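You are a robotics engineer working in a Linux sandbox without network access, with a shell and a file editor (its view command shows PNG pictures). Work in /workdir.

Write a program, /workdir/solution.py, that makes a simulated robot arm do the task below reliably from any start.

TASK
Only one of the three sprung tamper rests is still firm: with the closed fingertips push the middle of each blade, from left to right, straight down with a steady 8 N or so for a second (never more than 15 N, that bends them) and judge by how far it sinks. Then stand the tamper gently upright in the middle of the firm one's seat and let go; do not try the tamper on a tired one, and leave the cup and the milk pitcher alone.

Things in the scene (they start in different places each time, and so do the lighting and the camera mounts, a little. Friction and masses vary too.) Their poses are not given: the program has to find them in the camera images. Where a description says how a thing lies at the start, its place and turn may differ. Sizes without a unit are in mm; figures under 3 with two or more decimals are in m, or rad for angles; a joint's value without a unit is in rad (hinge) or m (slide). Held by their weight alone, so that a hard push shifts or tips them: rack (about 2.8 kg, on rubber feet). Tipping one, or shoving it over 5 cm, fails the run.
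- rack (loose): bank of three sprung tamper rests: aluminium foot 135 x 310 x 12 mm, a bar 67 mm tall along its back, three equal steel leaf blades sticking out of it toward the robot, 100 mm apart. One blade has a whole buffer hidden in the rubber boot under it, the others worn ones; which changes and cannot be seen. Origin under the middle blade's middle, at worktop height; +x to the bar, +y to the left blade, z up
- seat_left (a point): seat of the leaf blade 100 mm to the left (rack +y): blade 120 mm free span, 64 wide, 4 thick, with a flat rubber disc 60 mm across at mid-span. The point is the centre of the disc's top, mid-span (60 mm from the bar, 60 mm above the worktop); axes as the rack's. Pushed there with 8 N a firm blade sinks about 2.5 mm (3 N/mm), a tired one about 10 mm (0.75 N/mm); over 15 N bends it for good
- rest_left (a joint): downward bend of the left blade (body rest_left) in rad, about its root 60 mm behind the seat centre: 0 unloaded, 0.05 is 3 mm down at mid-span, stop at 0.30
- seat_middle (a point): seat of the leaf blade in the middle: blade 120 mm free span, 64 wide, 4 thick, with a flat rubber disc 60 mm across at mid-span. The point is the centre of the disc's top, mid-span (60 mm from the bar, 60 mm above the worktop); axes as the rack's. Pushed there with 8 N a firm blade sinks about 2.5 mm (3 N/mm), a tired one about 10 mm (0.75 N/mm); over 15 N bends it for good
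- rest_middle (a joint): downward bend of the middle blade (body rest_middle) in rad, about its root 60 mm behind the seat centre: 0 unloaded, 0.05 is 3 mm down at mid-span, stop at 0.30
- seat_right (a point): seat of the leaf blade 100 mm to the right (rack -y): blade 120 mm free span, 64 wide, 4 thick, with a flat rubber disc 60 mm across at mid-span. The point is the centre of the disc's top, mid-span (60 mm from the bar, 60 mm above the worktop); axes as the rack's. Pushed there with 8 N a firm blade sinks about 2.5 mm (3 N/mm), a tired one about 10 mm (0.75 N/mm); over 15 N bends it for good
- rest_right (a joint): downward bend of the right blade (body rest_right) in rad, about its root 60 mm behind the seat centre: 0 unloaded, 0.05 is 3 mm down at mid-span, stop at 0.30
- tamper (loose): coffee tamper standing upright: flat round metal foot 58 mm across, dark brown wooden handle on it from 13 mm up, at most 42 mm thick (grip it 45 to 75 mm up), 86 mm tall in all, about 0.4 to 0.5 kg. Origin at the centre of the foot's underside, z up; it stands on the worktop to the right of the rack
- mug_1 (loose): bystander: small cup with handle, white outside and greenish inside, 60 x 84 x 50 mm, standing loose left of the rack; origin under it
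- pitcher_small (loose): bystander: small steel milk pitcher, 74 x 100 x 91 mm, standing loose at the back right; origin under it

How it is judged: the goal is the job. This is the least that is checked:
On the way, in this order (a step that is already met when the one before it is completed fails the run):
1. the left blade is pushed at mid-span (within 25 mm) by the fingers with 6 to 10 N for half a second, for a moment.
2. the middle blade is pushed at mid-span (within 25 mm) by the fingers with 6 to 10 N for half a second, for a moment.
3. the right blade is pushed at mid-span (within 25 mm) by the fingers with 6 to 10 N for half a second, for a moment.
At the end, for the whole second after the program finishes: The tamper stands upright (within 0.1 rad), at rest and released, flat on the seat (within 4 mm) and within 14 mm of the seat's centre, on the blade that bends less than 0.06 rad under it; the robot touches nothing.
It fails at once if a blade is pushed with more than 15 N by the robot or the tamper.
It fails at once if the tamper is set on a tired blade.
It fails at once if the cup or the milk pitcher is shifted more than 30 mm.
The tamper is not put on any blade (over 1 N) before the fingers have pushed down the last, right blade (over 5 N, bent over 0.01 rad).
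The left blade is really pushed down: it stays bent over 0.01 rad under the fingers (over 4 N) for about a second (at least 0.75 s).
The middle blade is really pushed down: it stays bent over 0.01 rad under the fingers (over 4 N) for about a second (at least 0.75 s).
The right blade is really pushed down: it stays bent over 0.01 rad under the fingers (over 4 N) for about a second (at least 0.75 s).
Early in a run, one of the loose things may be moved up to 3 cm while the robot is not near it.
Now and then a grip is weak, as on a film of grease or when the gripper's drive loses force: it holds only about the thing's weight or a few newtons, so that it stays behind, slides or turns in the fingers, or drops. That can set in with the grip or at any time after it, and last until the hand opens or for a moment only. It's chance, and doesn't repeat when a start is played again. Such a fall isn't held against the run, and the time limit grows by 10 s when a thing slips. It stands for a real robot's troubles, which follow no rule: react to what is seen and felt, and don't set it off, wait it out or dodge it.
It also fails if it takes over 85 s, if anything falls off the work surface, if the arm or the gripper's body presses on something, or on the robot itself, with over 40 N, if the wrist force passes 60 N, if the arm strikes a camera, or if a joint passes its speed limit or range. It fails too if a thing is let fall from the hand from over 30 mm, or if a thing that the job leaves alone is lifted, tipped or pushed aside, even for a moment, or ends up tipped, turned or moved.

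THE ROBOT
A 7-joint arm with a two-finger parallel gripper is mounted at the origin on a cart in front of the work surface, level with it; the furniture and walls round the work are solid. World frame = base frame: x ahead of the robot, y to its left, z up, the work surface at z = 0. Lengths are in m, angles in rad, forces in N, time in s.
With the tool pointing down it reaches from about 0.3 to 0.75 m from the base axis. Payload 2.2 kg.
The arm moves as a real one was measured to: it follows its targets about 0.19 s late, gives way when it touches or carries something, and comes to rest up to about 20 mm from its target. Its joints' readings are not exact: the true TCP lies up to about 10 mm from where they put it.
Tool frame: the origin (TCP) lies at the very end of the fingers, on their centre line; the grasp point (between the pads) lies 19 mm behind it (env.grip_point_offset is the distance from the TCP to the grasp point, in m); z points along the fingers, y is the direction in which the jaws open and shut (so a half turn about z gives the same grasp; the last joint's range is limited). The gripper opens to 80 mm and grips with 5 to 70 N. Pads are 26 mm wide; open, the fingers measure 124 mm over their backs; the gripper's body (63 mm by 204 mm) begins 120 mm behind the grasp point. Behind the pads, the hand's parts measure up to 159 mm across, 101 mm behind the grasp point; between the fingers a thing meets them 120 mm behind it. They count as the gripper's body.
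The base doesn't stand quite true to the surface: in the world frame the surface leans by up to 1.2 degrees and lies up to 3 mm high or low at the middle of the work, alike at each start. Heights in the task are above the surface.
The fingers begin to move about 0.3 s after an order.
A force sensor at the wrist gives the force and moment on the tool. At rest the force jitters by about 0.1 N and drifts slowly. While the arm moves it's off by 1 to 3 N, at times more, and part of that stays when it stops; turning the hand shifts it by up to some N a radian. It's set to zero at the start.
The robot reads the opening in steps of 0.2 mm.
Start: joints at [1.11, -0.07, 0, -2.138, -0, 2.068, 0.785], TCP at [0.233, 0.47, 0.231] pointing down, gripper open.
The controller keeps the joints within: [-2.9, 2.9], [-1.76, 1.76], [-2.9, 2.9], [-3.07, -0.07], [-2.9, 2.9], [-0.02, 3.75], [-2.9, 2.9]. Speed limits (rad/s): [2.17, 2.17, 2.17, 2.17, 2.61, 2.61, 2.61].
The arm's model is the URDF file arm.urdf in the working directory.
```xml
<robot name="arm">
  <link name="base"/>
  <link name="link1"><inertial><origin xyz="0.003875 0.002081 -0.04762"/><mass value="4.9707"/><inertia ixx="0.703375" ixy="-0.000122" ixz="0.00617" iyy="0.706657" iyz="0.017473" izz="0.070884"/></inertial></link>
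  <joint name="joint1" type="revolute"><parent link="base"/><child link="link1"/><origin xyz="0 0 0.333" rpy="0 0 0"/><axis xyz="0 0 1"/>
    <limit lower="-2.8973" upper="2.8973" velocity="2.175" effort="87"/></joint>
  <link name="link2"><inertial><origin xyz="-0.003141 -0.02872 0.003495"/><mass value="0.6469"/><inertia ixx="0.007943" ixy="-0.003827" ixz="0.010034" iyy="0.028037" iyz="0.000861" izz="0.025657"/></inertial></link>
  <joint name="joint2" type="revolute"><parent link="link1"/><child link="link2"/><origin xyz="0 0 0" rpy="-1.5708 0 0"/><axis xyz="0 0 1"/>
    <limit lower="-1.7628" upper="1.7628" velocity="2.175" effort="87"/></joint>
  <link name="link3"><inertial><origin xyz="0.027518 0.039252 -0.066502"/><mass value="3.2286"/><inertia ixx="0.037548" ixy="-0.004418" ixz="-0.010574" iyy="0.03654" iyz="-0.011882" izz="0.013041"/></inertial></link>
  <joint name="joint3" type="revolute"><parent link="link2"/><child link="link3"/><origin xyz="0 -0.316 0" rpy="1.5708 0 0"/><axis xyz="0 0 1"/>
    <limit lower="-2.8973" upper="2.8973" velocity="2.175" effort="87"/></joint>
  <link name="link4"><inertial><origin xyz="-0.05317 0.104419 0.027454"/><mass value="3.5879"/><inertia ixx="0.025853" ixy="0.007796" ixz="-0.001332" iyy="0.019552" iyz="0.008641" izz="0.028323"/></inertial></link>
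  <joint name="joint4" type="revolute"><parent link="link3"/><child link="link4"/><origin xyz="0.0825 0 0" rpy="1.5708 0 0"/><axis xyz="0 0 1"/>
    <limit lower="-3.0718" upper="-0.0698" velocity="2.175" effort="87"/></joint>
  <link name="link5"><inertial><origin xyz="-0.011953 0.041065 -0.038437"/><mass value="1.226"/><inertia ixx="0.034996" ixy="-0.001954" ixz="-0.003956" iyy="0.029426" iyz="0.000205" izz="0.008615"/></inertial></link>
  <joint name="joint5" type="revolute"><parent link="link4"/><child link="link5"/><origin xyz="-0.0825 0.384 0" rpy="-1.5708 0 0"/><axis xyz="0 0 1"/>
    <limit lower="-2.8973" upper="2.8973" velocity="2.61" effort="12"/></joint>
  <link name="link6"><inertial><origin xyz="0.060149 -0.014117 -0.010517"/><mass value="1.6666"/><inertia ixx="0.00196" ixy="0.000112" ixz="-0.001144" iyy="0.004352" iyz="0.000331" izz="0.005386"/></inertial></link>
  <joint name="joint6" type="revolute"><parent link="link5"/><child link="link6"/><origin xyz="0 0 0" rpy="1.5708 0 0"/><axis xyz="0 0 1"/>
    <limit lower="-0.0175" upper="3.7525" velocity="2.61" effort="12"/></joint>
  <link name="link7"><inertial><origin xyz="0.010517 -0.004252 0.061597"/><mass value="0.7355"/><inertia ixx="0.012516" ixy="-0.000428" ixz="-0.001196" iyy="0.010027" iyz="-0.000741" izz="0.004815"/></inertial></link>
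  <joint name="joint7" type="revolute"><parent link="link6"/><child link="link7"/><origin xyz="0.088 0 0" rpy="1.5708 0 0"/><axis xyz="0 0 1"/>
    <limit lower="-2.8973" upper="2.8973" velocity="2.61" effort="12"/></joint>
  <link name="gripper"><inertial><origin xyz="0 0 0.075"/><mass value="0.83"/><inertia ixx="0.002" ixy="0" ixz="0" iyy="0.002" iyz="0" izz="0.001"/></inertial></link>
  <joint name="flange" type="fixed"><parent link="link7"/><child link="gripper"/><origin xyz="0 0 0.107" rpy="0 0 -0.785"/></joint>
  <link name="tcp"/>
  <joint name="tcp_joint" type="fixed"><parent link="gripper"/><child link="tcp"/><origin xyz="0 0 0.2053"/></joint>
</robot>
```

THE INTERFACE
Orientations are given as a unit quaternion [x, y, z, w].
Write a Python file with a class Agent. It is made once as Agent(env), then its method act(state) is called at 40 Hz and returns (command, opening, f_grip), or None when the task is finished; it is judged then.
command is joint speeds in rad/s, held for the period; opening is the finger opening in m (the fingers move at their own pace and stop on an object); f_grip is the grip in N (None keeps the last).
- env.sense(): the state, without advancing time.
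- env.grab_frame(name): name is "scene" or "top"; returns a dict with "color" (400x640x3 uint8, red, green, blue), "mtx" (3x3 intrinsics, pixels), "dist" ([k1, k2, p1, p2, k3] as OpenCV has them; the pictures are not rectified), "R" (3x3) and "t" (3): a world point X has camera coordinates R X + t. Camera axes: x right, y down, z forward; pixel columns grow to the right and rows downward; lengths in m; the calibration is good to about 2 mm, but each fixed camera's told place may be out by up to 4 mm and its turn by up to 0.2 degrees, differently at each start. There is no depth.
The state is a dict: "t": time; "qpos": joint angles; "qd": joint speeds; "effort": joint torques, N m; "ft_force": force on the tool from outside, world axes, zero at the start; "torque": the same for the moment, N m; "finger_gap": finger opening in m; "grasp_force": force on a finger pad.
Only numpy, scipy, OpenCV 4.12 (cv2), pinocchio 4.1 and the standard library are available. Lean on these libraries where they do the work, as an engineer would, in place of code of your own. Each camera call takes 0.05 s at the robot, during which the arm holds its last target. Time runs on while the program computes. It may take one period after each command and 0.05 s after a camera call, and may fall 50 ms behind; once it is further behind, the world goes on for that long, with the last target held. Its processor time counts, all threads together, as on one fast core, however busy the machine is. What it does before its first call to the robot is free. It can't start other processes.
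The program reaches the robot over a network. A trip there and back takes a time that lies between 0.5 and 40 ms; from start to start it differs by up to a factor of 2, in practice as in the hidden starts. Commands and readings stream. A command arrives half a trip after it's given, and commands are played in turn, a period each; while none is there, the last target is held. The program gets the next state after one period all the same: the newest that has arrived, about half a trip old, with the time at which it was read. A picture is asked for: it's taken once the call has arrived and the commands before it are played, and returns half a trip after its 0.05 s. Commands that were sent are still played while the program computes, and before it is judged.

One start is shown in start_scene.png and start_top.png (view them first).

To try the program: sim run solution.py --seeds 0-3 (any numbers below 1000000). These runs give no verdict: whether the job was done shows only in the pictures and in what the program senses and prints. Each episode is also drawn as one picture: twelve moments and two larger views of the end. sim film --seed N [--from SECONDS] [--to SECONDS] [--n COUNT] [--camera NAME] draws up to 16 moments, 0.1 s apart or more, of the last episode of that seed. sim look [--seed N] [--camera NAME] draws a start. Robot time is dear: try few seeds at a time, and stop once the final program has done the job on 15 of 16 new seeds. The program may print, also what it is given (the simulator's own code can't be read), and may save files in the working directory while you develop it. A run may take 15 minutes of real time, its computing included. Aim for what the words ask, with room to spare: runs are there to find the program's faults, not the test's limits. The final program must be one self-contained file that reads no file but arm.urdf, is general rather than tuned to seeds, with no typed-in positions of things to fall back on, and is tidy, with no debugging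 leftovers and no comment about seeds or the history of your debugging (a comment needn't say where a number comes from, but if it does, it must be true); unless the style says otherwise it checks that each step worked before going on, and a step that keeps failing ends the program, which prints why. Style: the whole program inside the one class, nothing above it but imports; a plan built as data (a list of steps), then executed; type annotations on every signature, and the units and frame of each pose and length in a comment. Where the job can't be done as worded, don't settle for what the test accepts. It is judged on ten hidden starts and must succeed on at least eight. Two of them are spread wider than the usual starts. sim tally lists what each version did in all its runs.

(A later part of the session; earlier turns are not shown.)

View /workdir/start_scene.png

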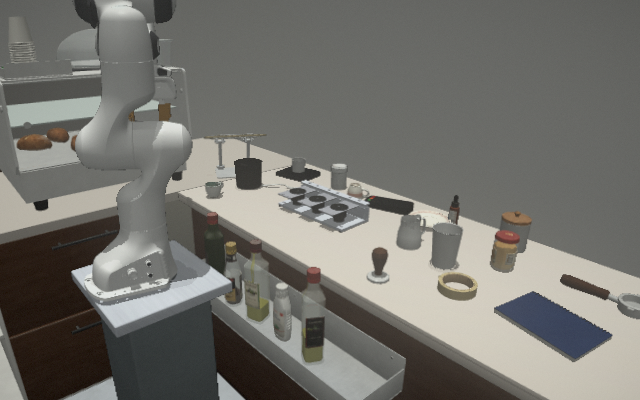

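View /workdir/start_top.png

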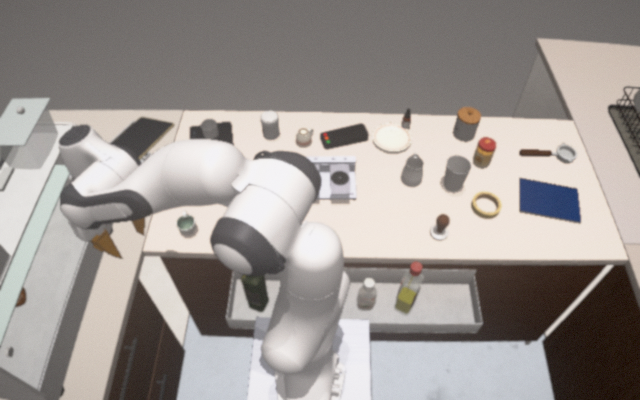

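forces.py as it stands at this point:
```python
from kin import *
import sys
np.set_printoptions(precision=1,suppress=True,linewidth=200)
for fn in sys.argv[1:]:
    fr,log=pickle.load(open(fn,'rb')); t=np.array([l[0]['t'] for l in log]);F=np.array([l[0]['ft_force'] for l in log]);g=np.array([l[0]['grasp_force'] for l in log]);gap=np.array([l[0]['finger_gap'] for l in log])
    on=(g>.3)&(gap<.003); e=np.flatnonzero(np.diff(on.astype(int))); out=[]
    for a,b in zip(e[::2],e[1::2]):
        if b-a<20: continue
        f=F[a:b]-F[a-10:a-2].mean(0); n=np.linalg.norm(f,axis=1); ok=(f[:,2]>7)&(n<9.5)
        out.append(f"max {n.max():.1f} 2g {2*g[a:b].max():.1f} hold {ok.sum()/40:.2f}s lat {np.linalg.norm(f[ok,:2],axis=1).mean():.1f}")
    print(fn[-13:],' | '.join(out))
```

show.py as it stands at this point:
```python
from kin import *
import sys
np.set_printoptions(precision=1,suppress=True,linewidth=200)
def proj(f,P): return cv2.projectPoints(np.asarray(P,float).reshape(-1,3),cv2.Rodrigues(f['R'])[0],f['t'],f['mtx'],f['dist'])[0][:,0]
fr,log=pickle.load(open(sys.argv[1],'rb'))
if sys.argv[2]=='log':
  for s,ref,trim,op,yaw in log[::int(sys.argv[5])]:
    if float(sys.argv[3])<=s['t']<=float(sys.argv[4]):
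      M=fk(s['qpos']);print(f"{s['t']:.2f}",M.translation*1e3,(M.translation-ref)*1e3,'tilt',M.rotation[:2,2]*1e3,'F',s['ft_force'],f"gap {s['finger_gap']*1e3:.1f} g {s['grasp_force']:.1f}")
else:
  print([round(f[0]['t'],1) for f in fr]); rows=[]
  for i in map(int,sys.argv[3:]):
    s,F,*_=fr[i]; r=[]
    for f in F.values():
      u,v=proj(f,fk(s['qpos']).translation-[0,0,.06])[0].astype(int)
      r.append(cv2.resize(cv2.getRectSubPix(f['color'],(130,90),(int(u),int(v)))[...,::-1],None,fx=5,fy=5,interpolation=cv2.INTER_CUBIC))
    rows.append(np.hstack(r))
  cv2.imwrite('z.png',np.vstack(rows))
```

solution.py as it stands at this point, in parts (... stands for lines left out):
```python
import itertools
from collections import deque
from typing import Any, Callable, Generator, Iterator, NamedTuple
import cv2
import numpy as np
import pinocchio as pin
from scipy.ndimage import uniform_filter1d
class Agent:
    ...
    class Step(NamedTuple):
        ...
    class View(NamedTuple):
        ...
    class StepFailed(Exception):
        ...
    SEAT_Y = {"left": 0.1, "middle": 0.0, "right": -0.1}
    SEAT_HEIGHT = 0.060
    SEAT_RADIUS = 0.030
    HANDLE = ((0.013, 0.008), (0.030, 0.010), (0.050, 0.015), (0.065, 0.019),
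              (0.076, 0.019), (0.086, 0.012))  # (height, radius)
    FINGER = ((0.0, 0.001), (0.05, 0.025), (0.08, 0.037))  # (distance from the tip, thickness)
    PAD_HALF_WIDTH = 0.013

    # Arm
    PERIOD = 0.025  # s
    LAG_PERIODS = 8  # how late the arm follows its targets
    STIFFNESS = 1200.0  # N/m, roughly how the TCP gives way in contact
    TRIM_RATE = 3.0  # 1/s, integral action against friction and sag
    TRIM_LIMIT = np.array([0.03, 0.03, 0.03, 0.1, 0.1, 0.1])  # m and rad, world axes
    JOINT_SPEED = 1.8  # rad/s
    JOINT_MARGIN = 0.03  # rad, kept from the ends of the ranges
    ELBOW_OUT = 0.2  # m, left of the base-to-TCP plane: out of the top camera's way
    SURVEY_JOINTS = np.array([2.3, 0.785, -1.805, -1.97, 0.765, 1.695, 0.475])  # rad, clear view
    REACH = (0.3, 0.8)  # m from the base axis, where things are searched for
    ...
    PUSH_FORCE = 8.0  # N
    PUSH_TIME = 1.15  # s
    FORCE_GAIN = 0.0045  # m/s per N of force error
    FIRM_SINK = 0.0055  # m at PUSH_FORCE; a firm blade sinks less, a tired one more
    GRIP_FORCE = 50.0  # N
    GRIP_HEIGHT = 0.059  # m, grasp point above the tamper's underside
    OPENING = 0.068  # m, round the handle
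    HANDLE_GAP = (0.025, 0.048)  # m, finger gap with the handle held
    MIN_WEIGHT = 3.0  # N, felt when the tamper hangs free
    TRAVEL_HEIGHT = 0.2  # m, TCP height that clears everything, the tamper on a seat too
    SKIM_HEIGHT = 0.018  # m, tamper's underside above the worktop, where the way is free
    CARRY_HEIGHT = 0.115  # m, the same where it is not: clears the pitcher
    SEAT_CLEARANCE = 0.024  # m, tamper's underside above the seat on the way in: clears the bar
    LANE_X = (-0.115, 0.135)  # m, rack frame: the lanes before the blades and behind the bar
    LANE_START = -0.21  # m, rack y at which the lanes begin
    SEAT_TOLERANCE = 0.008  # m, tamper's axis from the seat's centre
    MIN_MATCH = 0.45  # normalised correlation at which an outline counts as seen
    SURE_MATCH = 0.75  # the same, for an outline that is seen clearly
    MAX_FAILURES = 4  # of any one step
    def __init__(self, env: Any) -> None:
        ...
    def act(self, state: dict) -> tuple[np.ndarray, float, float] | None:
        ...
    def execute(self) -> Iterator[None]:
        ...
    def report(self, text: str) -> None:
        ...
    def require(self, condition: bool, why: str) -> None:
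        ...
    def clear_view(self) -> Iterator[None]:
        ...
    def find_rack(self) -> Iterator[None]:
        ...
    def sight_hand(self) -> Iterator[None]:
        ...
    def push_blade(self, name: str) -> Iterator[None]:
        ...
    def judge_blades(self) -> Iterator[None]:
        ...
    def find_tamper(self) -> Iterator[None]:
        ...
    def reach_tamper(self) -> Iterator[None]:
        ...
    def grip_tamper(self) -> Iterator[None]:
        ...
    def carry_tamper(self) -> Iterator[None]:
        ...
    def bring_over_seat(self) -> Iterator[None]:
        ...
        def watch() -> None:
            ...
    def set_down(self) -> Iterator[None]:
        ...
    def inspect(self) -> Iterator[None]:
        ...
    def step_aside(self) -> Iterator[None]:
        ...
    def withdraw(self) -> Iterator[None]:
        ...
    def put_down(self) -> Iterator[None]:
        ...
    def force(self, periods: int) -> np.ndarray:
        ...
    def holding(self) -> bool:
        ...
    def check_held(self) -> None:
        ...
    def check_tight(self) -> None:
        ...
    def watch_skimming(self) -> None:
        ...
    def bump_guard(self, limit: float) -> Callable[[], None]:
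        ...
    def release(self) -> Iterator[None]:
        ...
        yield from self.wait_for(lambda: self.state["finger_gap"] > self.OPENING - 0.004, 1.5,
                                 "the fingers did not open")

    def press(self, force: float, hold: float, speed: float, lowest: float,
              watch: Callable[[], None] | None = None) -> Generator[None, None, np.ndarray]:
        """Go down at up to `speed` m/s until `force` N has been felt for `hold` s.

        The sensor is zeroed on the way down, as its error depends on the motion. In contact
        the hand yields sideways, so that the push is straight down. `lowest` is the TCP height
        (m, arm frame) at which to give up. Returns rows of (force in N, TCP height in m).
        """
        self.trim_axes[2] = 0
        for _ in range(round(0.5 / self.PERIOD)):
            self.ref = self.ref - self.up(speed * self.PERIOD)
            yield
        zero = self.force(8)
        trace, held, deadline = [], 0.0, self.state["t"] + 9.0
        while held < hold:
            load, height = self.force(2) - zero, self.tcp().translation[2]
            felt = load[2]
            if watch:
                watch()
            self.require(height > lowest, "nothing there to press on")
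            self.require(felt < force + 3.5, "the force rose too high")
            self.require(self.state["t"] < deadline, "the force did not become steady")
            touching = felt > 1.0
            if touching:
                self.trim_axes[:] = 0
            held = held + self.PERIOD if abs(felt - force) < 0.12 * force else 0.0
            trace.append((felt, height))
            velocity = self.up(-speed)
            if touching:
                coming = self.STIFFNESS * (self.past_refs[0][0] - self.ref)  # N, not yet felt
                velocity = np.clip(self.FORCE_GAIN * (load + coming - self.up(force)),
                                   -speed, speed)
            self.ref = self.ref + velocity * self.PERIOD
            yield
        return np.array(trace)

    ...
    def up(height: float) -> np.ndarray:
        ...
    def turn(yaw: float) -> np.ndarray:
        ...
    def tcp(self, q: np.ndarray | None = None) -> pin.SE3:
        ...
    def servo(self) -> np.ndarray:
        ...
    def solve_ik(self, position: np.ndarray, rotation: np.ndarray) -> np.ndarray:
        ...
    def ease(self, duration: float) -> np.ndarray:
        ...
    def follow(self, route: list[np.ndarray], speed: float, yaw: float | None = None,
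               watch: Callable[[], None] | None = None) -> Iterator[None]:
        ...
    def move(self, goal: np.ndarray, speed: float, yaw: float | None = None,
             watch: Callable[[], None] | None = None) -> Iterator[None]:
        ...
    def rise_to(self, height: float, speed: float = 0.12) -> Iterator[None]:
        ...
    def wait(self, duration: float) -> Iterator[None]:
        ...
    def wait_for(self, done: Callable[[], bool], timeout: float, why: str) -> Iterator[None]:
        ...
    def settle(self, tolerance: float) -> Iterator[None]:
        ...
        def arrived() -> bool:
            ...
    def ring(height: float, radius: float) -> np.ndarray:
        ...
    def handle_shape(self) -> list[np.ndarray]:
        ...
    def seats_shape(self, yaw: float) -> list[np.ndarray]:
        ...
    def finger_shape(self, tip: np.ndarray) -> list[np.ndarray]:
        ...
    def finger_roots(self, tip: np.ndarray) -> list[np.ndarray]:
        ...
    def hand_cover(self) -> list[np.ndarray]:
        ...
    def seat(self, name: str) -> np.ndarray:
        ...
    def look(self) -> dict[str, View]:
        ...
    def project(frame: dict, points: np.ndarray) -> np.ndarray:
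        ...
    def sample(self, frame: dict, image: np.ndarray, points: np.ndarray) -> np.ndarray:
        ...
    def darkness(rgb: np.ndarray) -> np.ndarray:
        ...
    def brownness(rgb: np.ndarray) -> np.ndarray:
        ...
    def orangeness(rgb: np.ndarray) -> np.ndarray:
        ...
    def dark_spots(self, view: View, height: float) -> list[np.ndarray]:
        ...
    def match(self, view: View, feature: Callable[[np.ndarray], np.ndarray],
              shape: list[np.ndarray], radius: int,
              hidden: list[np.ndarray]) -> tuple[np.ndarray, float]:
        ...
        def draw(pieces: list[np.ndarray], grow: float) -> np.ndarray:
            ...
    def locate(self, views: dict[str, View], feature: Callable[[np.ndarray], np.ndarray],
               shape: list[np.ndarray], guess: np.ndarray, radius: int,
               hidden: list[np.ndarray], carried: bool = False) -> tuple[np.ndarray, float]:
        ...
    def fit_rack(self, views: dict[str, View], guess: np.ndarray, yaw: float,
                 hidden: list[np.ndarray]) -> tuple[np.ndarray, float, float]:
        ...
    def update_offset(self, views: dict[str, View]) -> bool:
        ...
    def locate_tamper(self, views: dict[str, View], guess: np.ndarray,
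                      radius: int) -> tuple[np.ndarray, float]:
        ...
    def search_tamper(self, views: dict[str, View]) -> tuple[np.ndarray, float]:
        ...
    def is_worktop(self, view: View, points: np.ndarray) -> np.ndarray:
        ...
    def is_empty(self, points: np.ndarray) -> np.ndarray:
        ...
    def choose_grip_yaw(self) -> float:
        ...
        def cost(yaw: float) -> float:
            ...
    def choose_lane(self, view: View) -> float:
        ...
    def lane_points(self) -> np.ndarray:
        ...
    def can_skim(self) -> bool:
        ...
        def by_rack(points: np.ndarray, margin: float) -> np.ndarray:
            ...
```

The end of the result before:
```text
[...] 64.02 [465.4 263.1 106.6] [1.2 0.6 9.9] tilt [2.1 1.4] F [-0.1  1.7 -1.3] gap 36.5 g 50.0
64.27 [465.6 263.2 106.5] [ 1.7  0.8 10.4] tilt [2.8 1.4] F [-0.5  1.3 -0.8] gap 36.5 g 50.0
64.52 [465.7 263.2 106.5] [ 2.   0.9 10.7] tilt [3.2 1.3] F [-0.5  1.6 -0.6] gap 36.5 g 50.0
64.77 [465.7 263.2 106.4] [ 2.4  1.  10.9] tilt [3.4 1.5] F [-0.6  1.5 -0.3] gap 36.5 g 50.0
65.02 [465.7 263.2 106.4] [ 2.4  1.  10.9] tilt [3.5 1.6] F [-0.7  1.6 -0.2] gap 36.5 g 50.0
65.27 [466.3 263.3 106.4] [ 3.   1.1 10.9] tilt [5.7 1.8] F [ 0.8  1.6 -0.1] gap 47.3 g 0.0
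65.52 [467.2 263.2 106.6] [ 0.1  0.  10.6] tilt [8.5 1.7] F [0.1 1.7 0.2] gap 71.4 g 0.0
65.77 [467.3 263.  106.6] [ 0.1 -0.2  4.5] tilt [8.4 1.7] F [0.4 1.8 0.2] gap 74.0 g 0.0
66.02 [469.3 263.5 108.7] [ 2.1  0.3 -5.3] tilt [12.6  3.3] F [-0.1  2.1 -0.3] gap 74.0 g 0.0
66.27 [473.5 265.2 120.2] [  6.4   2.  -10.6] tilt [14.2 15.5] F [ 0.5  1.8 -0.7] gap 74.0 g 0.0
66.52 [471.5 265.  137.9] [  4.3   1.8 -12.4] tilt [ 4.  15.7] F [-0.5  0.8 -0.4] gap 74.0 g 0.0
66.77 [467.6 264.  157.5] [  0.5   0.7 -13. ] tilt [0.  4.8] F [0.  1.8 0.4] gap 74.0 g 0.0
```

```bash
cd /workdir; mv data/r*.pkl old/; python3 - <<'E'
s=open('solution.py').read()
a='''                                   -speed, speed)
'''
assert s.count(a)==1
s=s.replace(a,a+'''                if felt > 0.88 * force:
                    velocity[:2] = 0.0
''')
s=s.replace('''as its error depends on the motion. In contact
        the hand yields sideways, so that the push is straight down. `lowest` is the TCP height
        (m, arm frame) at which to give up. Returns rows of (force in N, TCP height in m).''','''as its error depends on the motion. While the
        force builds up the hand yields sideways, to keep the push straight. `lowest` is the TCP
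        height (m, arm frame) at which to give up. Returns rows of (force in N, TCP height in m).''')
s=s.replace("STIFFNESS = 1200.0","STIFFNESS = 900.0")
open('solution.py','w').write(s)
E
cat > inject2.py <<'E'

_Dev = Agent
class Agent(_Dev):
    """forces the fingers open for a moment during the first bring-over"""
    def bring_over_seat(s):
        if not hasattr(s,'_t0'): s._t0=s.state['t']; s._d=[.75,2.45,.55,3.0][int(s.rack[0]*1e4)%4]; print('   inject',s._d,'after',s._t0)
        yield from super().bring_over_seat()
    def act(s,st):
        r=super().act(st)
        if r is not None and hasattr(s,'_t0') and 0<st['t']-s._t0-s._d+.3<.3: return r[0],0.046,r[2]
        return r
E
cat solution.py devtail.py > dev.py; cat dev.py inject2.py > devdrop.py;  sim run devdrop.py --seeds 15-18 | grep -v "^       \(rack\|offset\)"; python3 forces.py data/r*.pkl
```

```text
seed 15: ran (59.85 s, 0.76 s of it while the program computed)
  peaks (forces smoothed over 0.04 s; joint_speed as a share of its limit): {'wrist_N': 9.56, 'joint_speed': 0.83}
  printed:
    [  2.2 s] rack at [ 0.524 -0.06   0.059] m, turned -0.28 rad
    [ 12.9 s] left blade sinks 10.3 mm
    [ 19.6 s] middle blade sinks 3.0 mm
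    [ 27.5 s] right blade sinks 11.4 mm
    [ 27.6 s] the middle blade is the firm one
       tamper [ 476.2 -369.6   -8.6] 0.89
    [ 27.6 s] tamper at [ 0.476 -0.37  -0.009] m
    [ 36.0 s] holding the tamper, 4.1 N
       inject 2.45 after 40.2
    [ 43.0 s] 'set down' failed: the tamper is not in the fingers
    [ 53.0 s] 'inspect' failed: no upright tamper on the seat (0.04)
       tamper [0. 0. 0.] 0.0
       tamper [0. 0. 0.] 0.0
    [ 55.0 s] 'find the tamper' failed: no upright tamper in sight (0.00)
       tamper [0. 0. 0.] 0.0
       tamper [0. 0. 0.] 0.0
    [ 56.1 s] 'find the tamper' failed: no upright tamper in sight (0.00)
       tamper [0. 0. 0.] 0.0
       tamper [0. 0. 0.] 0.0
    [ 57.3 s] 'find the tamper' failed: no upright tamper in sight (0.00)
       tamper [0. 0. 0.] 0.0
       tamper [0. 0. 0.] 0.0
    [ 58.4 s] 'find the tamper' failed: no upright tamper in sight (0.00)
    [ 58.4 s] giving up, as 'find the tamper' keeps failing: no upright tamper in sight (0.00)
        data/r1799226297.581_1943.pkl lane 0.135 False gripyaw 0.0
seed 16: ran (71.34 s, 0.97 s of it while the program computed)
  peaks (forces smoothed over 0.04 s; joint_speed as a share of its limit): {'wrist_N': 10.24, 'joint_speed': 0.83}
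  printed:
    [  2.2 s] rack at [ 0.608 -0.033  0.066] m, turned -0.10 rad
    [ 12.9 s] left blade sinks 3.4 mm
    [ 21.0 s] middle blade sinks 12.2 mm
    [ 29.2 s] right blade sinks 12.3 mm
    [ 29.2 s] the left blade is the firm one
       tamper [ 509.7 -447.9   -2.5] 0.94
    [ 29.2 s] tamper at [ 0.51  -0.448 -0.002] m
    [ 38.6 s] holding the tamper, 4.5 N
       inject 3.0 after 44.575
    [ 53.3 s] tamper 13.6 mm from the seat's centre
    [ 53.3 s] 'inspect' failed: the tamper stands off centre
       tamper [606.   74.5  62.4] 0.96
    [ 54.7 s] tamper at [0.606 0.074 0.062] m
    [ 61.5 s] holding the tamper, 4.1 N
    [ 69.8 s] tamper 5.4 mm from the seat's centre
    [ 69.8 s] done: the tamper stands on the left rest
        data/r1799226297.586_1945.pkl lane -0.115 False gripyaw 0.4
seed 17: ran (67.86 s, 0.78 s of it while the program computed)
  peaks (forces smoothed over 0.04 s; joint_speed as a share of its limit): {'wrist_N': 11.91, 'joint_speed': 0.83}
  printed:
    [  2.2 s] rack at [ 0.598 -0.083  0.063] m, turned -0.10 rad
    [ 13.6 s] left blade sinks 11.6 mm
    [ 21.2 s] middle blade sinks 11.0 mm
    [ 28.2 s] right blade sinks 3.7 mm
    [ 28.2 s] the right blade is the firm one
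       tamper [ 426.2 -348.    -2.3] 0.89
    [ 28.2 s] tamper at [ 0.426 -0.348 -0.002] m
    [ 36.1 s] holding the tamper, 4.9 N
       inject 2.45 after 38.95
    [ 41.5 s] 'bring over' failed: the tamper is not in the fingers
       tamper [ 453.4 -171.     1.6] 0.91
    [ 48.1 s] tamper at [ 0.453 -0.171  0.002] m
    [ 55.0 s] holding the tamper, 4.8 N
    [ 66.4 s] tamper 1.9 mm from the seat's centre
    [ 66.4 s] done: the tamper stands on the right rest
        data/r1799226297.570_1944.pkl lane -0.115 True gripyaw 0.2
seed 18: ran (53.35 s, 0.73 s of it while the program computed)
  peaks (forces smoothed over 0.04 s; joint_speed as a share of its limit): {'wrist_N': 9.79, 'joint_speed': 0.83}
  printed:
    [  2.2 s] rack at [ 0.633 -0.051  0.054] m, turned -0.27 rad
    [ 14.9 s] left blade sinks 10.4 mm
    [ 23.4 s] middle blade sinks 10.9 mm
    [ 30.6 s] right blade sinks 3.1 mm
    [ 30.6 s] the right blade is the firm one
       tamper [ 601.2 -337.9  -12.1] 0.95
    [ 30.6 s] tamper at [ 0.601 -0.338 -0.012] m
    [ 39.4 s] holding the tamper, 4.3 N
       inject 3.0 after 43.1
    [ 52.0 s] tamper 2.2 mm from the seat's centre
    [ 52.0 s] done: the tamper stands on the right rest
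        data/r1799226297.680_1947.pkl lane -0.115 True gripyaw 0.6
seed 15 drawn, picture: /workdir/pics/film_25_15.png
seed 16 drawn, picture: /workdir/pics/film_25_16.png
seed 17 drawn, picture: /workdir/pics/film_25_17.png
seed 18 drawn, picture: /workdir/pics/film_25_18.png
4 run
.570_1944.pkl max 8.0 2g 7.8 hold 1.52s lat 1.5 | max 8.0 2g 7.8 hold 1.55s lat 1.5 | max 8.2 2g 7.9 hold 1.43s lat 2.3
.581_1943.pkl max 8.3 2g 7.9 hold 1.62s lat 1.4 | max 8.9 2g 8.2 hold 1.68s lat 2.4 | max 8.5 2g 8.1 hold 2.02s lat 0.8
.586_1945.pkl max 8.1 2g 7.8 hold 1.50s lat 1.6 | max 8.1 2g 7.9 hold 1.60s lat 1.7 | max 8.2 2g 7.9 hold 1.80s lat 1.2
.680_1947.pkl max 7.9 2g 7.9 hold 1.55s lat 1.3 | max 7.9 2g 7.9 hold 1.62s lat 1.2 | max 8.8 2g 8.3 hold 1.73s lat 2.1
```

```bash
cd /workdir; sim film --seed 15 --from 42.3 --to 44.5 --n 12 --camera top; sim film --seed 17 --from 40.9 --to 43.1 --n 12; python3 show.py data/r1799226297.581_1943.pkl log 42 44.5 3; ls pics | grep part
```

```text
picture: /workdir/pics/part_1_15.png
picture: /workdir/pics/part_2_17.png
42.02 [509.8 -67.8 128.2] [-6.8  2.2 -2.1] tilt [-0.4 13.7] F [ 1.1 -2.1 -4.4] gap 33.6 g 50.0
42.10 [510.  -68.2 128.3] [-6.5  1.8 -1.9] tilt [ 0.2 10.9] F [ 1.4 -1.6 -3.8] gap 33.6 g 50.0
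42.17 [510.3 -69.1 128.6] [-6.2  0.9 -1.7] tilt [1.1 7.8] F [ 1.4 -2.4 -3.8] gap 33.6 g 50.0
42.25 [510.6 -69.9 128.8] [-5.9  0.2 -1.5] tilt [1.8 5.2] F [ 1.5 -2.4 -4. ] gap 33.6 g 50.0
42.33 [510.9 -70.3 129. ] [-5.7 -0.2 -1.3] tilt [2.1 3.4] F [ 1.6 -2.  -4.2] gap 33.6 g 50.0
42.40 [511.4 -70.2 129.4] [-5.2 -0.2 -0.8] tilt [2.5 2.4] F [ 1.1 -2.3 -4.2] gap 33.6 g 50.0
42.48 [512.3 -70.  130.1] [-4.3  0.   0.6] tilt [3.6 1.6] F [ 1.  -2.6 -3.6] gap 33.6 g 50.0
42.55 [513.4 -69.6 130.8] [-3.2  0.4  2.4] tilt [5.  0.9] F [ 0.9 -2.  -3.8] gap 33.6 g 50.0
42.62 [514.4 -69.1 131.3] [-2.1  0.9  4. ] tilt [6.1 0.7] F [ 1.2 -2.  -3.8] gap 33.6 g 50.0
42.70 [515.2 -68.6 130.9] [-1.3  1.5  4.8] tilt [5.8 0.7] F [ 1.3 -1.6 -3.9] gap 34.7 g 30.3
42.77 [515.8 -68.3 130. ] [-0.7  1.7  5. ] tilt [4.4 1.1] F [ 1.  -1.7 -2.1] gap 39.9 g 0.7
42.85 [517.3 -68.7 130.4] [0.8 1.3 6.5] tilt [5.6 0.7] F [ 1.7 -1.7 -0.3] gap 44.7 g 0.0
42.92 [519.3 -69.3 131.5] [2.7 0.7 8.7] tilt [8.3 0. ] F [ 1.5 -1.9  0.7] gap 45.8 g 0.0
43.00 [520.5 -70.  132. ] [ 0.7 -0.5  0.2] tilt [ 9.6 -0.4] F [ 1.3 -1.4  0.5] gap 45.2 g 0.3
43.08 [521.5 -70.4 132.4] [ 1.7 -0.9  0.6] tilt [10.2 -0.9] F [ 0.5 -1.8 -0.6] gap 39.8 g 0.5
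43.15 [523.  -71.1 133.8] [ 3.2 -1.6  2. ] tilt [11.3 -4. ] F [ 1.2 -2.2 -3.1] gap 33.1 g 31.4
43.23 [523.7 -71.3 134.4] [ 3.9 -1.7  2.6] tilt [12. -5.] F [ 1.3 -2.  -3.3] gap 30.0 g 50.0
43.30 [523.7 -71.3 134.3] [ 3.9 -1.7  2.6] tilt [11.8 -5.1] F [ 1.1 -2.3 -3.6] gap 29.8 g 50.0
43.38 [523.7 -71.2 134.2] [ 0.  -0.   1.9] tilt [11.5 -5.2] F [ 1.2 -2.4 -3.5] gap 29.8 g 50.0
43.45 [523.6 -71.2 134.1] [-0.1  0.  -0.9] tilt [11.2 -5.3] F [ 1.5 -2.  -3.4] gap 29.8 g 50.0
43.52 [523.6 -71.3 134.1] [-0.  -0.1 -5.3] tilt [11.2 -5.5] F [ 1.4 -1.9 -3.7] gap 29.8 g 50.0
43.60 [524.1 -71.5 134.6] [  0.4  -0.3 -10.1] tilt [11.2 -6.8] F [ 0.9 -2.1 -3.8] gap 29.8 g 50.0
43.67 [524.7 -71.7 135.7] [  1.1  -0.5 -14.1] tilt [10.2 -8.5] F [ 0.8 -2.  -4.8] gap 29.8 g 50.0
43.75 [525.4 -71.3 137.9] [  1.7  -0.1 -15.8] tilt [ 7.6 -8. ] F [ 1.5 -1.8 -4.2] gap 29.8 g 50.0
43.83 [525.9 -70.7 141.7] [  2.2   0.5 -14. ] tilt [ 5.  -5.6] F [ 0.3 -0.8 -4. ] gap 29.8 g 50.0
43.90 [526.5 -70.7 146.3] [ 2.5  0.6 -9.5] tilt [ 3.6 -2.5] F [ 1.4 -1.6 -3.6] gap 29.8 g 50.0
43.98 [527.1 -71.2 150.4] [ 1.6  0.6 -5.4] tilt [ 3.7 -0.2] F [ 1.8 -1.9 -3.9] gap 29.8 g 50.0
44.05 [527.4 -71.7 153.2] [-1.   0.8 -2.6] tilt [3.9 1.4] F [ 1.8 -2.5 -4. ] gap 29.8 g 50.0
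44.12 [527.5 -71.9 154.8] [-5.   1.7 -0.9] tilt [3.6 2.7] F [ 1.5 -2.2 -4.1] gap 29.8 g 50.0
44.20 [528.  -71.7 155.8] [-9.6  3.4  0. ] tilt [3.  4.3] F [ 1.2 -1.6 -4.1] gap 29.8 g 50.0
44.27 [529.1 -71.8 157.2] [-14.7   5.1   1.4] tilt [2.9 6.6] F [ 1.2 -1.9 -4.1] gap 29.8 g 50.0
44.35 [531.6 -72.3 158.8] [-19.4   6.6   3. ] tilt [3.2 8.9] F [ 0.7 -1.  -3.7] gap 29.8 g 50.0
44.42 [535.8 -73.4 159.9] [-23.    7.7   4.1] tilt [ 3.2 10.5] F [ 0.3 -2.2 -4.2] gap 29.8 g 50.0
44.50 [541.5 -75.4 160.6] [-25.8   8.1   4.8] tilt [ 1.9 10.6] F [ 0.4 -2.1 -4. ] gap 29.8 g 50.0
part_0_13.png
part_1_15.png
part_2_17.png
```

View /workdir/pics/film_25_15.png

View /workdir/pics/part_2_17.png

```bash
cd /workdir; python3 show.py data/r1799226297.581_1943.pkl log 33.5 36 8;python3 show.py data/r1799226297.581_1943.pkl log 44.5 51 8; python3 show.py data/r1799226297.586_1945.pkl log 46.8 50.5 5
```

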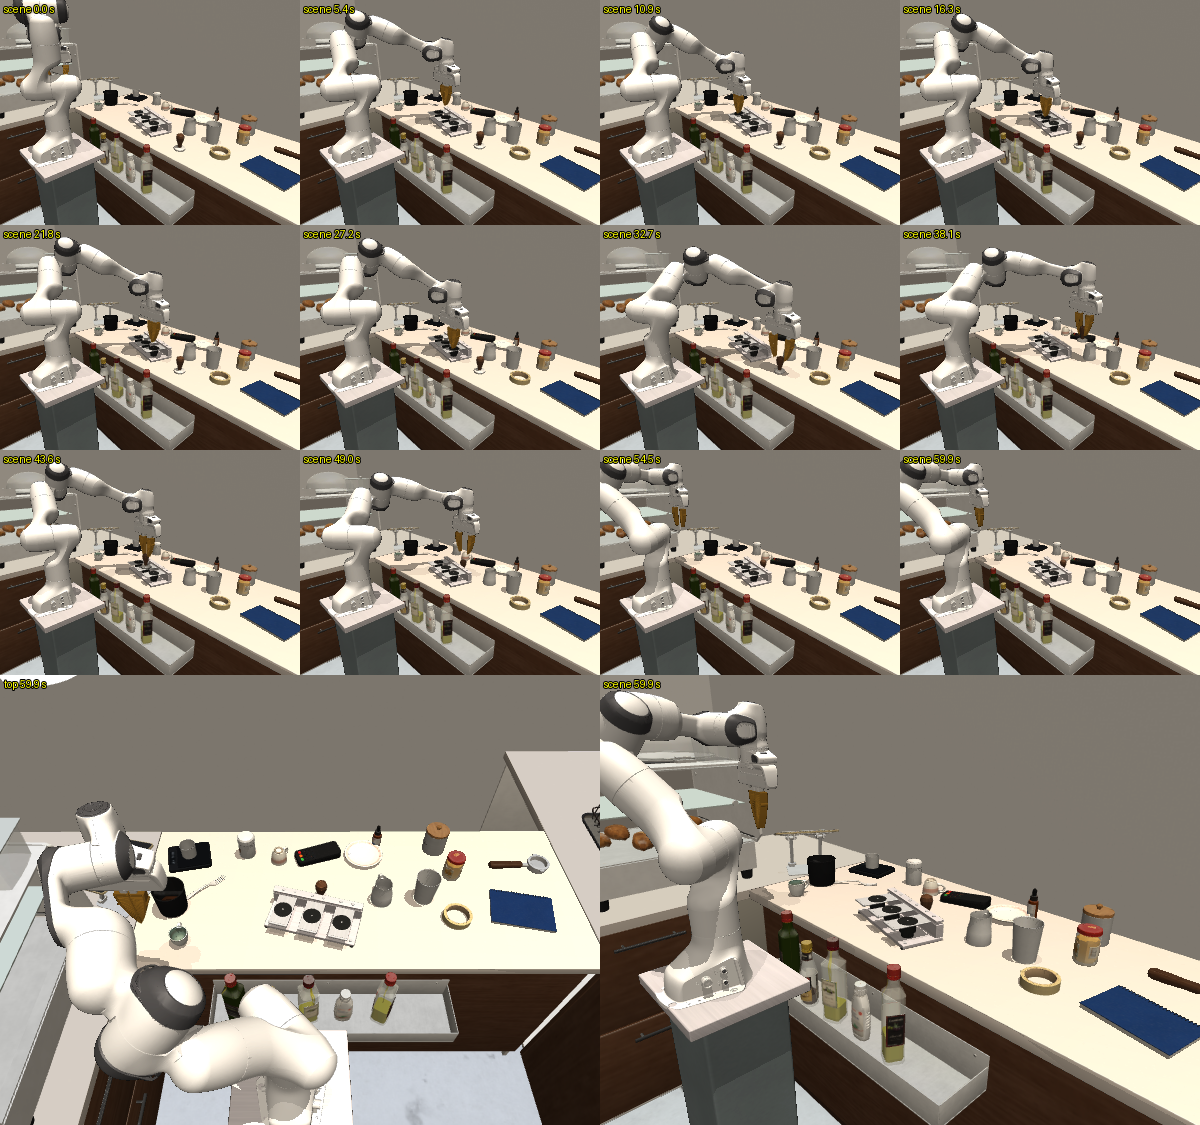

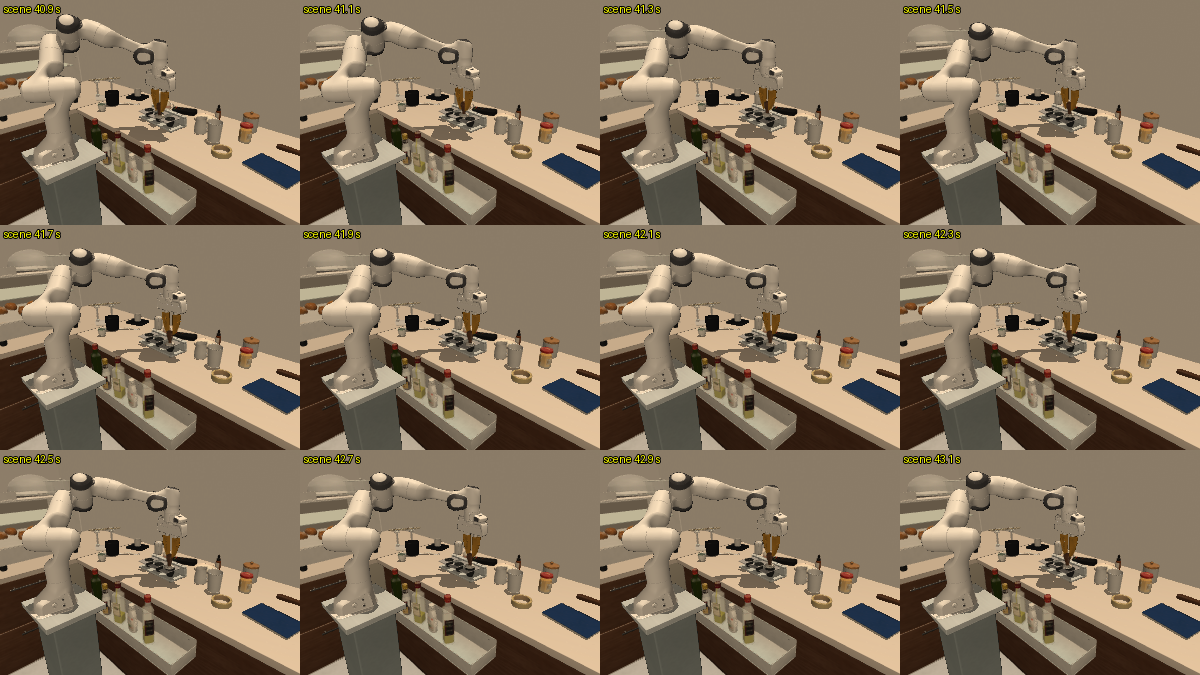

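```text
33.58 [ 465.7 -376.2   36.7] [-0.2 -0.4 -1.9] tilt [-1.7 -1. ] F [ 1.2 -2.   0.4] gap 68.0 g 0.0
33.77 [ 465.8 -376.2   36.7] [ 0.  -0.3 -1.9] tilt [-1.  -0.9] F [ 1.2 -2.   0.4] gap 68.0 g 0.0
33.98 [ 465.9 -376.2   36.7] [ 0.  -0.3 -1.9] tilt [-0.9 -0.9] F [ 1.2 -2.1  0.4] gap 61.8 g 0.0
34.17 [ 465.8 -376.2   36.7] [-0.  -0.4 -1.9] tilt [-0.9 -0.9] F [ 1.4 -2.3  0.4] gap 42.4 g 0.1
34.38 [ 465.9 -376.6   36.7] [ 0.1 -0.8 -1.9] tilt [-0.4 -2.1] F [ 1.1 -2.   0.5] gap 33.7 g 50.1
34.58 [ 465.9 -376.6   36.7] [-0.   0.  -3.4] tilt [-0.4 -2. ] F [ 1.  -1.9  0.7] gap 33.6 g 50.0
34.77 [ 466.  -376.6   36.7] [ 0.   0.  -8.2] tilt [-0.4 -2.1] F [ 1.1 -2.   0.6] gap 33.6 g 50.0
34.98 [ 465.9 -376.8   36.9] [ -0.   -0.1 -14.1] tilt [-0.3 -2.3] F [ 1.5 -1.7 -2.3] gap 33.6 g 50.0
35.17 [ 465.6 -377.8   37.7] [ -0.3  -1.2 -17.7] tilt [ 0.3 -3.8] F [ 1.3 -2.  -4.3] gap 33.6 g 50.0
35.38 [ 464.9 -380.9   40.7] [ -1.   -4.3 -15.9] tilt [ 2.4 -8.9] F [ 1.3 -2.  -4.1] gap 33.6 g 50.0
35.58 [ 465.4 -380.6   43.8] [ -0.5  -3.9 -12.8] tilt [ 3.4 -9.1] F [ 1.4 -1.4 -4.3] gap 33.6 g 50.0
35.77 [ 466.5 -377.8   51.1] [ 0.6 -1.1 -5.5] tilt [ 4.8 -4.5] F [ 0.8 -1.8 -4.7] gap 33.6 g 50.0
35.98 [ 467.8 -376.1   56.9] [1.9 0.5 0.3] tilt [ 6.7 -1.5] F [ 0.8 -1.9 -3.2] gap 33.6 g 50.0
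44.58 [548.4 -78.4 161. ] [-27.7   7.5   5.3] tilt [-0.7  8.2] F [ 1.  -1.7 -3.6] gap 29.8 g 50.0
44.77 [573.  -87.4 161.1] [-27.2   5.3   5.3] tilt [-3.1  3.4] F [ 0.6 -2.  -4.5] gap 29.8 g 50.0
44.98 [601.7 -95.3 159.1] [-20.1   3.5   3.3] tilt [ 0. -1.] F [ 1.2 -2.4 -3.5] gap 29.8 g 50.0
45.17 [ 627.5 -101.6  149.9] [-10.4   1.7  -5.9] tilt [ -3.6 -14.7] F [ 2.5 -2.2 -4.4] gap 29.8 g 50.0
45.38 [ 646.  -104.4  147.5] [-0.1  1.3 -8.2] tilt [ 1.7 -4.9] F [ 1.8 -2.4 -4.2] gap 29.8 g 50.0
45.58 [ 653.3 -107.4  154.3] [ 6.6 -1.6  7.2] tilt [4.6 3.2] F [ 1.9 -2.  -3.9] gap 29.8 g 50.0
45.77 [ 653.4 -105.9  151.9] [ 6.7 -0.1 18.9] tilt [0.8 7.8] F [ 1.7 -2.4 -3.3] gap 29.8 g 50.0
45.98 [ 651.  -101.5  139.1] [ 4.3  4.4 20. ] tilt [-14.8  17.3] F [ 1.2 -2.  -4.5] gap 29.8 g 50.0
46.17 [ 650.3 -102.2  124.2] [ 3.6  3.7 19.2] tilt [-20.   14.9] F [ 1.5 -2.3 -3.9] gap 29.8 g 50.0
46.38 [ 649.8 -102.9  110.1] [ 3.1  2.9 19.1] tilt [-22.4  11.9] F [ 1.7 -1.3 -3.9] gap 29.8 g 50.0
46.58 [ 649.2 -103.2   96.7] [ 2.5  2.6 19.7] tilt [-24.5   9.3] F [ 1.5 -1.7 -4.8] gap 29.8 g 50.0
46.77 [ 648.4 -103.8   83.2] [ 1.7  2.1 20.2] tilt [-27.5   5.9] F [ 1.3 -1.9 -3.5] gap 29.8 g 50.0
46.98 [ 647.7 -104.4   72.8] [ 1.   1.4 17.4] tilt [-30.1   2.7] F [ 0.  -1.2  4.4] gap 30.2 g 50.0
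47.17 [ 648.  -104.7   72.8] [ 1.3  1.2 17.4] tilt [-29.1   2. ] F [-0.5 -1.   4.8] gap 30.0 g 50.0
47.38 [ 648.1 -104.6   72.2] [ 1.4  1.2 16.8] tilt [-29.1   2.1] F [ 1.1 -2.   0.8] gap 41.1 g 0.0
47.58 [ 649.7 -105.5   69.1] [ 3.   0.4 13.7] tilt [-24.9   0.5] F [ 1.3 -2.1 -0.2] gap 60.6 g 0.0
47.77 [ 649.8 -105.8   68.9] [ 3.1  0.  13.4] tilt [-24.6   0.4] F [ 1.5 -2.1  0.3] gap 67.8 g 0.0
47.98 [ 650.1 -106.    68.9] [ 0.3 -0.2 10.5] tilt [-23.6  -0.4] F [ 1.4 -1.8  0.1] gap 68.0 g 0.0
48.17 [ 652.1 -108.9   69.3] [ 2.4 -3.1  0.7] tilt [-15.4  -7.7] F [ 1.3 -1.8  0.1] gap 68.0 g 0.0
48.38 [ 654.  -110.1   73.3] [  4.2  -4.3 -11.7] tilt [-6.9 -9.6] F [ 1.6 -1.7 -0.9] gap 68.0 g 0.0
48.58 [ 656.6 -111.3   89.4] [  6.8  -5.5 -16.5] tilt [ 13.1 -16.8] F [ 1.  -2.4 -1.2] gap 68.0 g 0.0
48.77 [ 653.3 -107.7  111.6] [  3.6  -1.9 -17.6] tilt [ 15.3 -10.2] F [ 0.7 -2.8  1.1] gap 68.0 g 0.0
48.98 [ 646.7 -104.3  134.5] [ -3.1   1.5 -17.8] tilt [8.  3.6] F [ 1.3 -2.4  0.5] gap 68.0 g 0.0
49.17 [ 645.  -103.4  157.8] [ -4.8   2.4 -15. ] tilt [ 4.3 12.2] F [ 2.7 -2.1 -0.7] gap 68.0 g 0.0
49.38 [ 648.1 -102.4  179. ] [-1.6  3.4 -9.5] tilt [ 7.9 14.9] F [ 1.2 -1.8 -0.1] gap 68.0 g 0.0
49.58 [ 650.9 -100.6  195.3] [ 1.1  5.2 -2.5] tilt [11.4 15.4] F [ 0.9 -2.2  0.1] gap 68.0 g 0.0
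49.77 [ 651.9 -100.3  205.6] [2.1 5.5 5.6] tilt [12.2 16.3] F [ 1.3 -2.4  0.3] gap 68.0 g 0.0
50.08 [ 650.8 -105.   206.4] [1.3 0.4 6.3] tilt [6.3 9.3] F [ 1.2 -2.2  0.4] gap 68.0 g 0.0
50.28 [ 649.6 -106.6  203.8] [  6.1 -11.8   2.3] tilt [-0.3  1.8] F [ 1.  -2.3  0. ] gap 68.0 g 0.0
50.48 [ 648.3 -100.1  202.2] [ 18.6 -29.3  -2.7] tilt [-4.3  0.6] F [ 2.3 -3.2 -0.2] gap 68.0 g 0.0
50.68 [633.8 -75.8 204. ] [ 24.8 -41.3  -5.8] tilt [-16.7  -5.9] F [ 1.6 -3.9  0.7] gap 68.0 g 0.0
50.88 [611.  -32.5 209.5] [ 28.5 -44.3  -6.6] tilt [-21.5 -20.7] F [ 2.4 -2.5  1.2] gap 68.0 g 0.0
46.90 [593.3  66.4 134.9] [-12.9   0.    2.5] tilt [-0.7  1.7] F [-3.7  3.6 -3.1] gap 36.5 g 49.9
47.02 [606.   65.2 132.6] [-6.8 -0.3  0.1] tilt [-0.7 -5.2] F [-3.6  4.  -3.6] gap 36.5 g 49.9
47.15 [615.4  63.8 129. ] [-0.2 -1.4 -3.5] tilt [ -1.4 -17.4] F [-2.6  2.9 -4.1] gap 36.5 g 49.9
47.27 [620.3  63.5 127. ] [ 4.6 -1.8 -5.5] tilt [ -2.9 -20.6] F [-3.4  3.  -5.3] gap 36.5 g 49.9
47.40 [621.1  64.  127.4] [ 5.4 -1.3 -5. ] tilt [ -4.6 -16.2] F [-3.6  2.3 -4.5] gap 36.5 g 49.9
47.52 [620.5  66.  127.9] [ 4.8  0.7 -4.6] tilt [-6.1 -6.3] F [-3.9  2.6 -4.3] gap 36.5 g 49.9
47.65 [620.1  66.6 129.8] [ 4.4  1.3 -2.6] tilt [-6.1  3. ] F [-4.3  2.8 -4.2] gap 39.0 g 4.4
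47.77 [621.4  64.7 135.2] [ 5.7 -0.6  2.8] tilt [0.7 5.3] F [-4.1  1.9  0.1] gap 45.3 g 0.0
47.90 [622.3  63.6 140.5] [ 6.6 -1.6  8. ] tilt [6.6 4.5] F [-3.7  3.1  0.9] gap 45.2 g 0.0
48.02 [621.8  66.  141.2] [6.1 0.7 8.8] tilt [7.9 6.4] F [-3.2  1.6  0.1] gap 35.2 g 2.8
48.15 [619.4  67.1 139.7] [3.7 1.8 7.2] tilt [4.5 6.5] F [-3.3  2.4  2.5] gap 30.2 g 48.7
48.27 [618.2  67.3 139. ] [2.5 2.1 8.4] tilt [2.9 6.5] F [-3.1  2.3  4.1] gap 30.2 g 48.9
48.40 [617.5  67.3 138.5] [1.8 2.1 9.8] tilt [1.8 6.6] F [-2.5  2.6  5. ] gap 30.2 g 49.0
48.52 [617.   67.3 138.2] [ 1.3  2.  11.3] tilt [1.1 6.6] F [-3.   2.6  5.8] gap 30.2 g 49.1
48.65 [616.5  67.3 137.8] [ 0.8  2.1 12.8] tilt [0.3 6.7] F [-3.   2.7  6.6] gap 30.2 g 49.2
48.77 [616.2  67.3 137.5] [ 0.5  2.  13.9] tilt [0.1 6.5] F [-3.2  3.1  7.7] gap 30.2 g 49.3
48.90 [616.   67.4 137.2] [ 0.7  1.9 14.1] tilt [0.4 6. ] F [-4.2  3.2  8.7] gap 30.2 g 49.5
49.02 [615.8  67.4 137. ] [ 0.8  1.7 14.5] tilt [0.7 5.8] F [-3.7  3.3  9.2] gap 30.2 g 49.5
49.15 [615.7  67.4 137. ] [ 1.   1.6 14.9] tilt [1.4 5.8] F [-3.9  3.4  9.1] gap 30.2 g 49.5
49.27 [615.7  67.5 136.9] [ 1.3  1.5 15.2] tilt [2.2 5.9] F [-3.7  3.4  9.2] gap 30.2 g 49.6
49.40 [615.6  67.5 136.8] [ 1.4  1.4 15.6] tilt [2.8 5.9] F [-3.7  3.   9.6] gap 30.2 g 49.6
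49.52 [615.5  67.5 136.7] [ 1.7  1.3 15.8] tilt [3.5 5.8] F [-4.   3.   9.7] gap 30.2 g 49.6
49.65 [615.4  67.5 136.6] [ 1.9  1.2 16. ] tilt [4.3 5.9] F [-4.   3.   9.7] gap 30.2 g 49.6
49.77 [615.3  67.5 136.5] [ 2.2  1.1 16.2] tilt [5.1 6. ] F [-3.8  3.2  9.8] gap 30.2 g 49.6
49.90 [615.3  67.5 136.5] [ 2.4  1.  16.4] tilt [5.9 5.8] F [-3.7  3.  10. ] gap 30.2 g 49.6
50.02 [615.2  67.6 136.4] [ 2.6  1.  16.6] tilt [6.6 5.9] F [-3.9  3.   9.9] gap 30.2 g 49.7
50.15 [615.1  67.6 136.4] [ 2.7  0.9 16.7] tilt [7.2 5.9] F [-3.6  3.1  9.9] gap 30.2 g 49.7
50.27 [615.1  67.6 136.3] [ 3.   0.9 16.9] tilt [7.8 5.9] F [-3.8  2.9 10.1] gap 30.2 g 49.7
50.40 [615.   67.6 136.3] [ 3.   0.8 16.9] tilt [8.3 6. ] F [-3.6  2.7 10.1] gap 30.2 g 49.7
```

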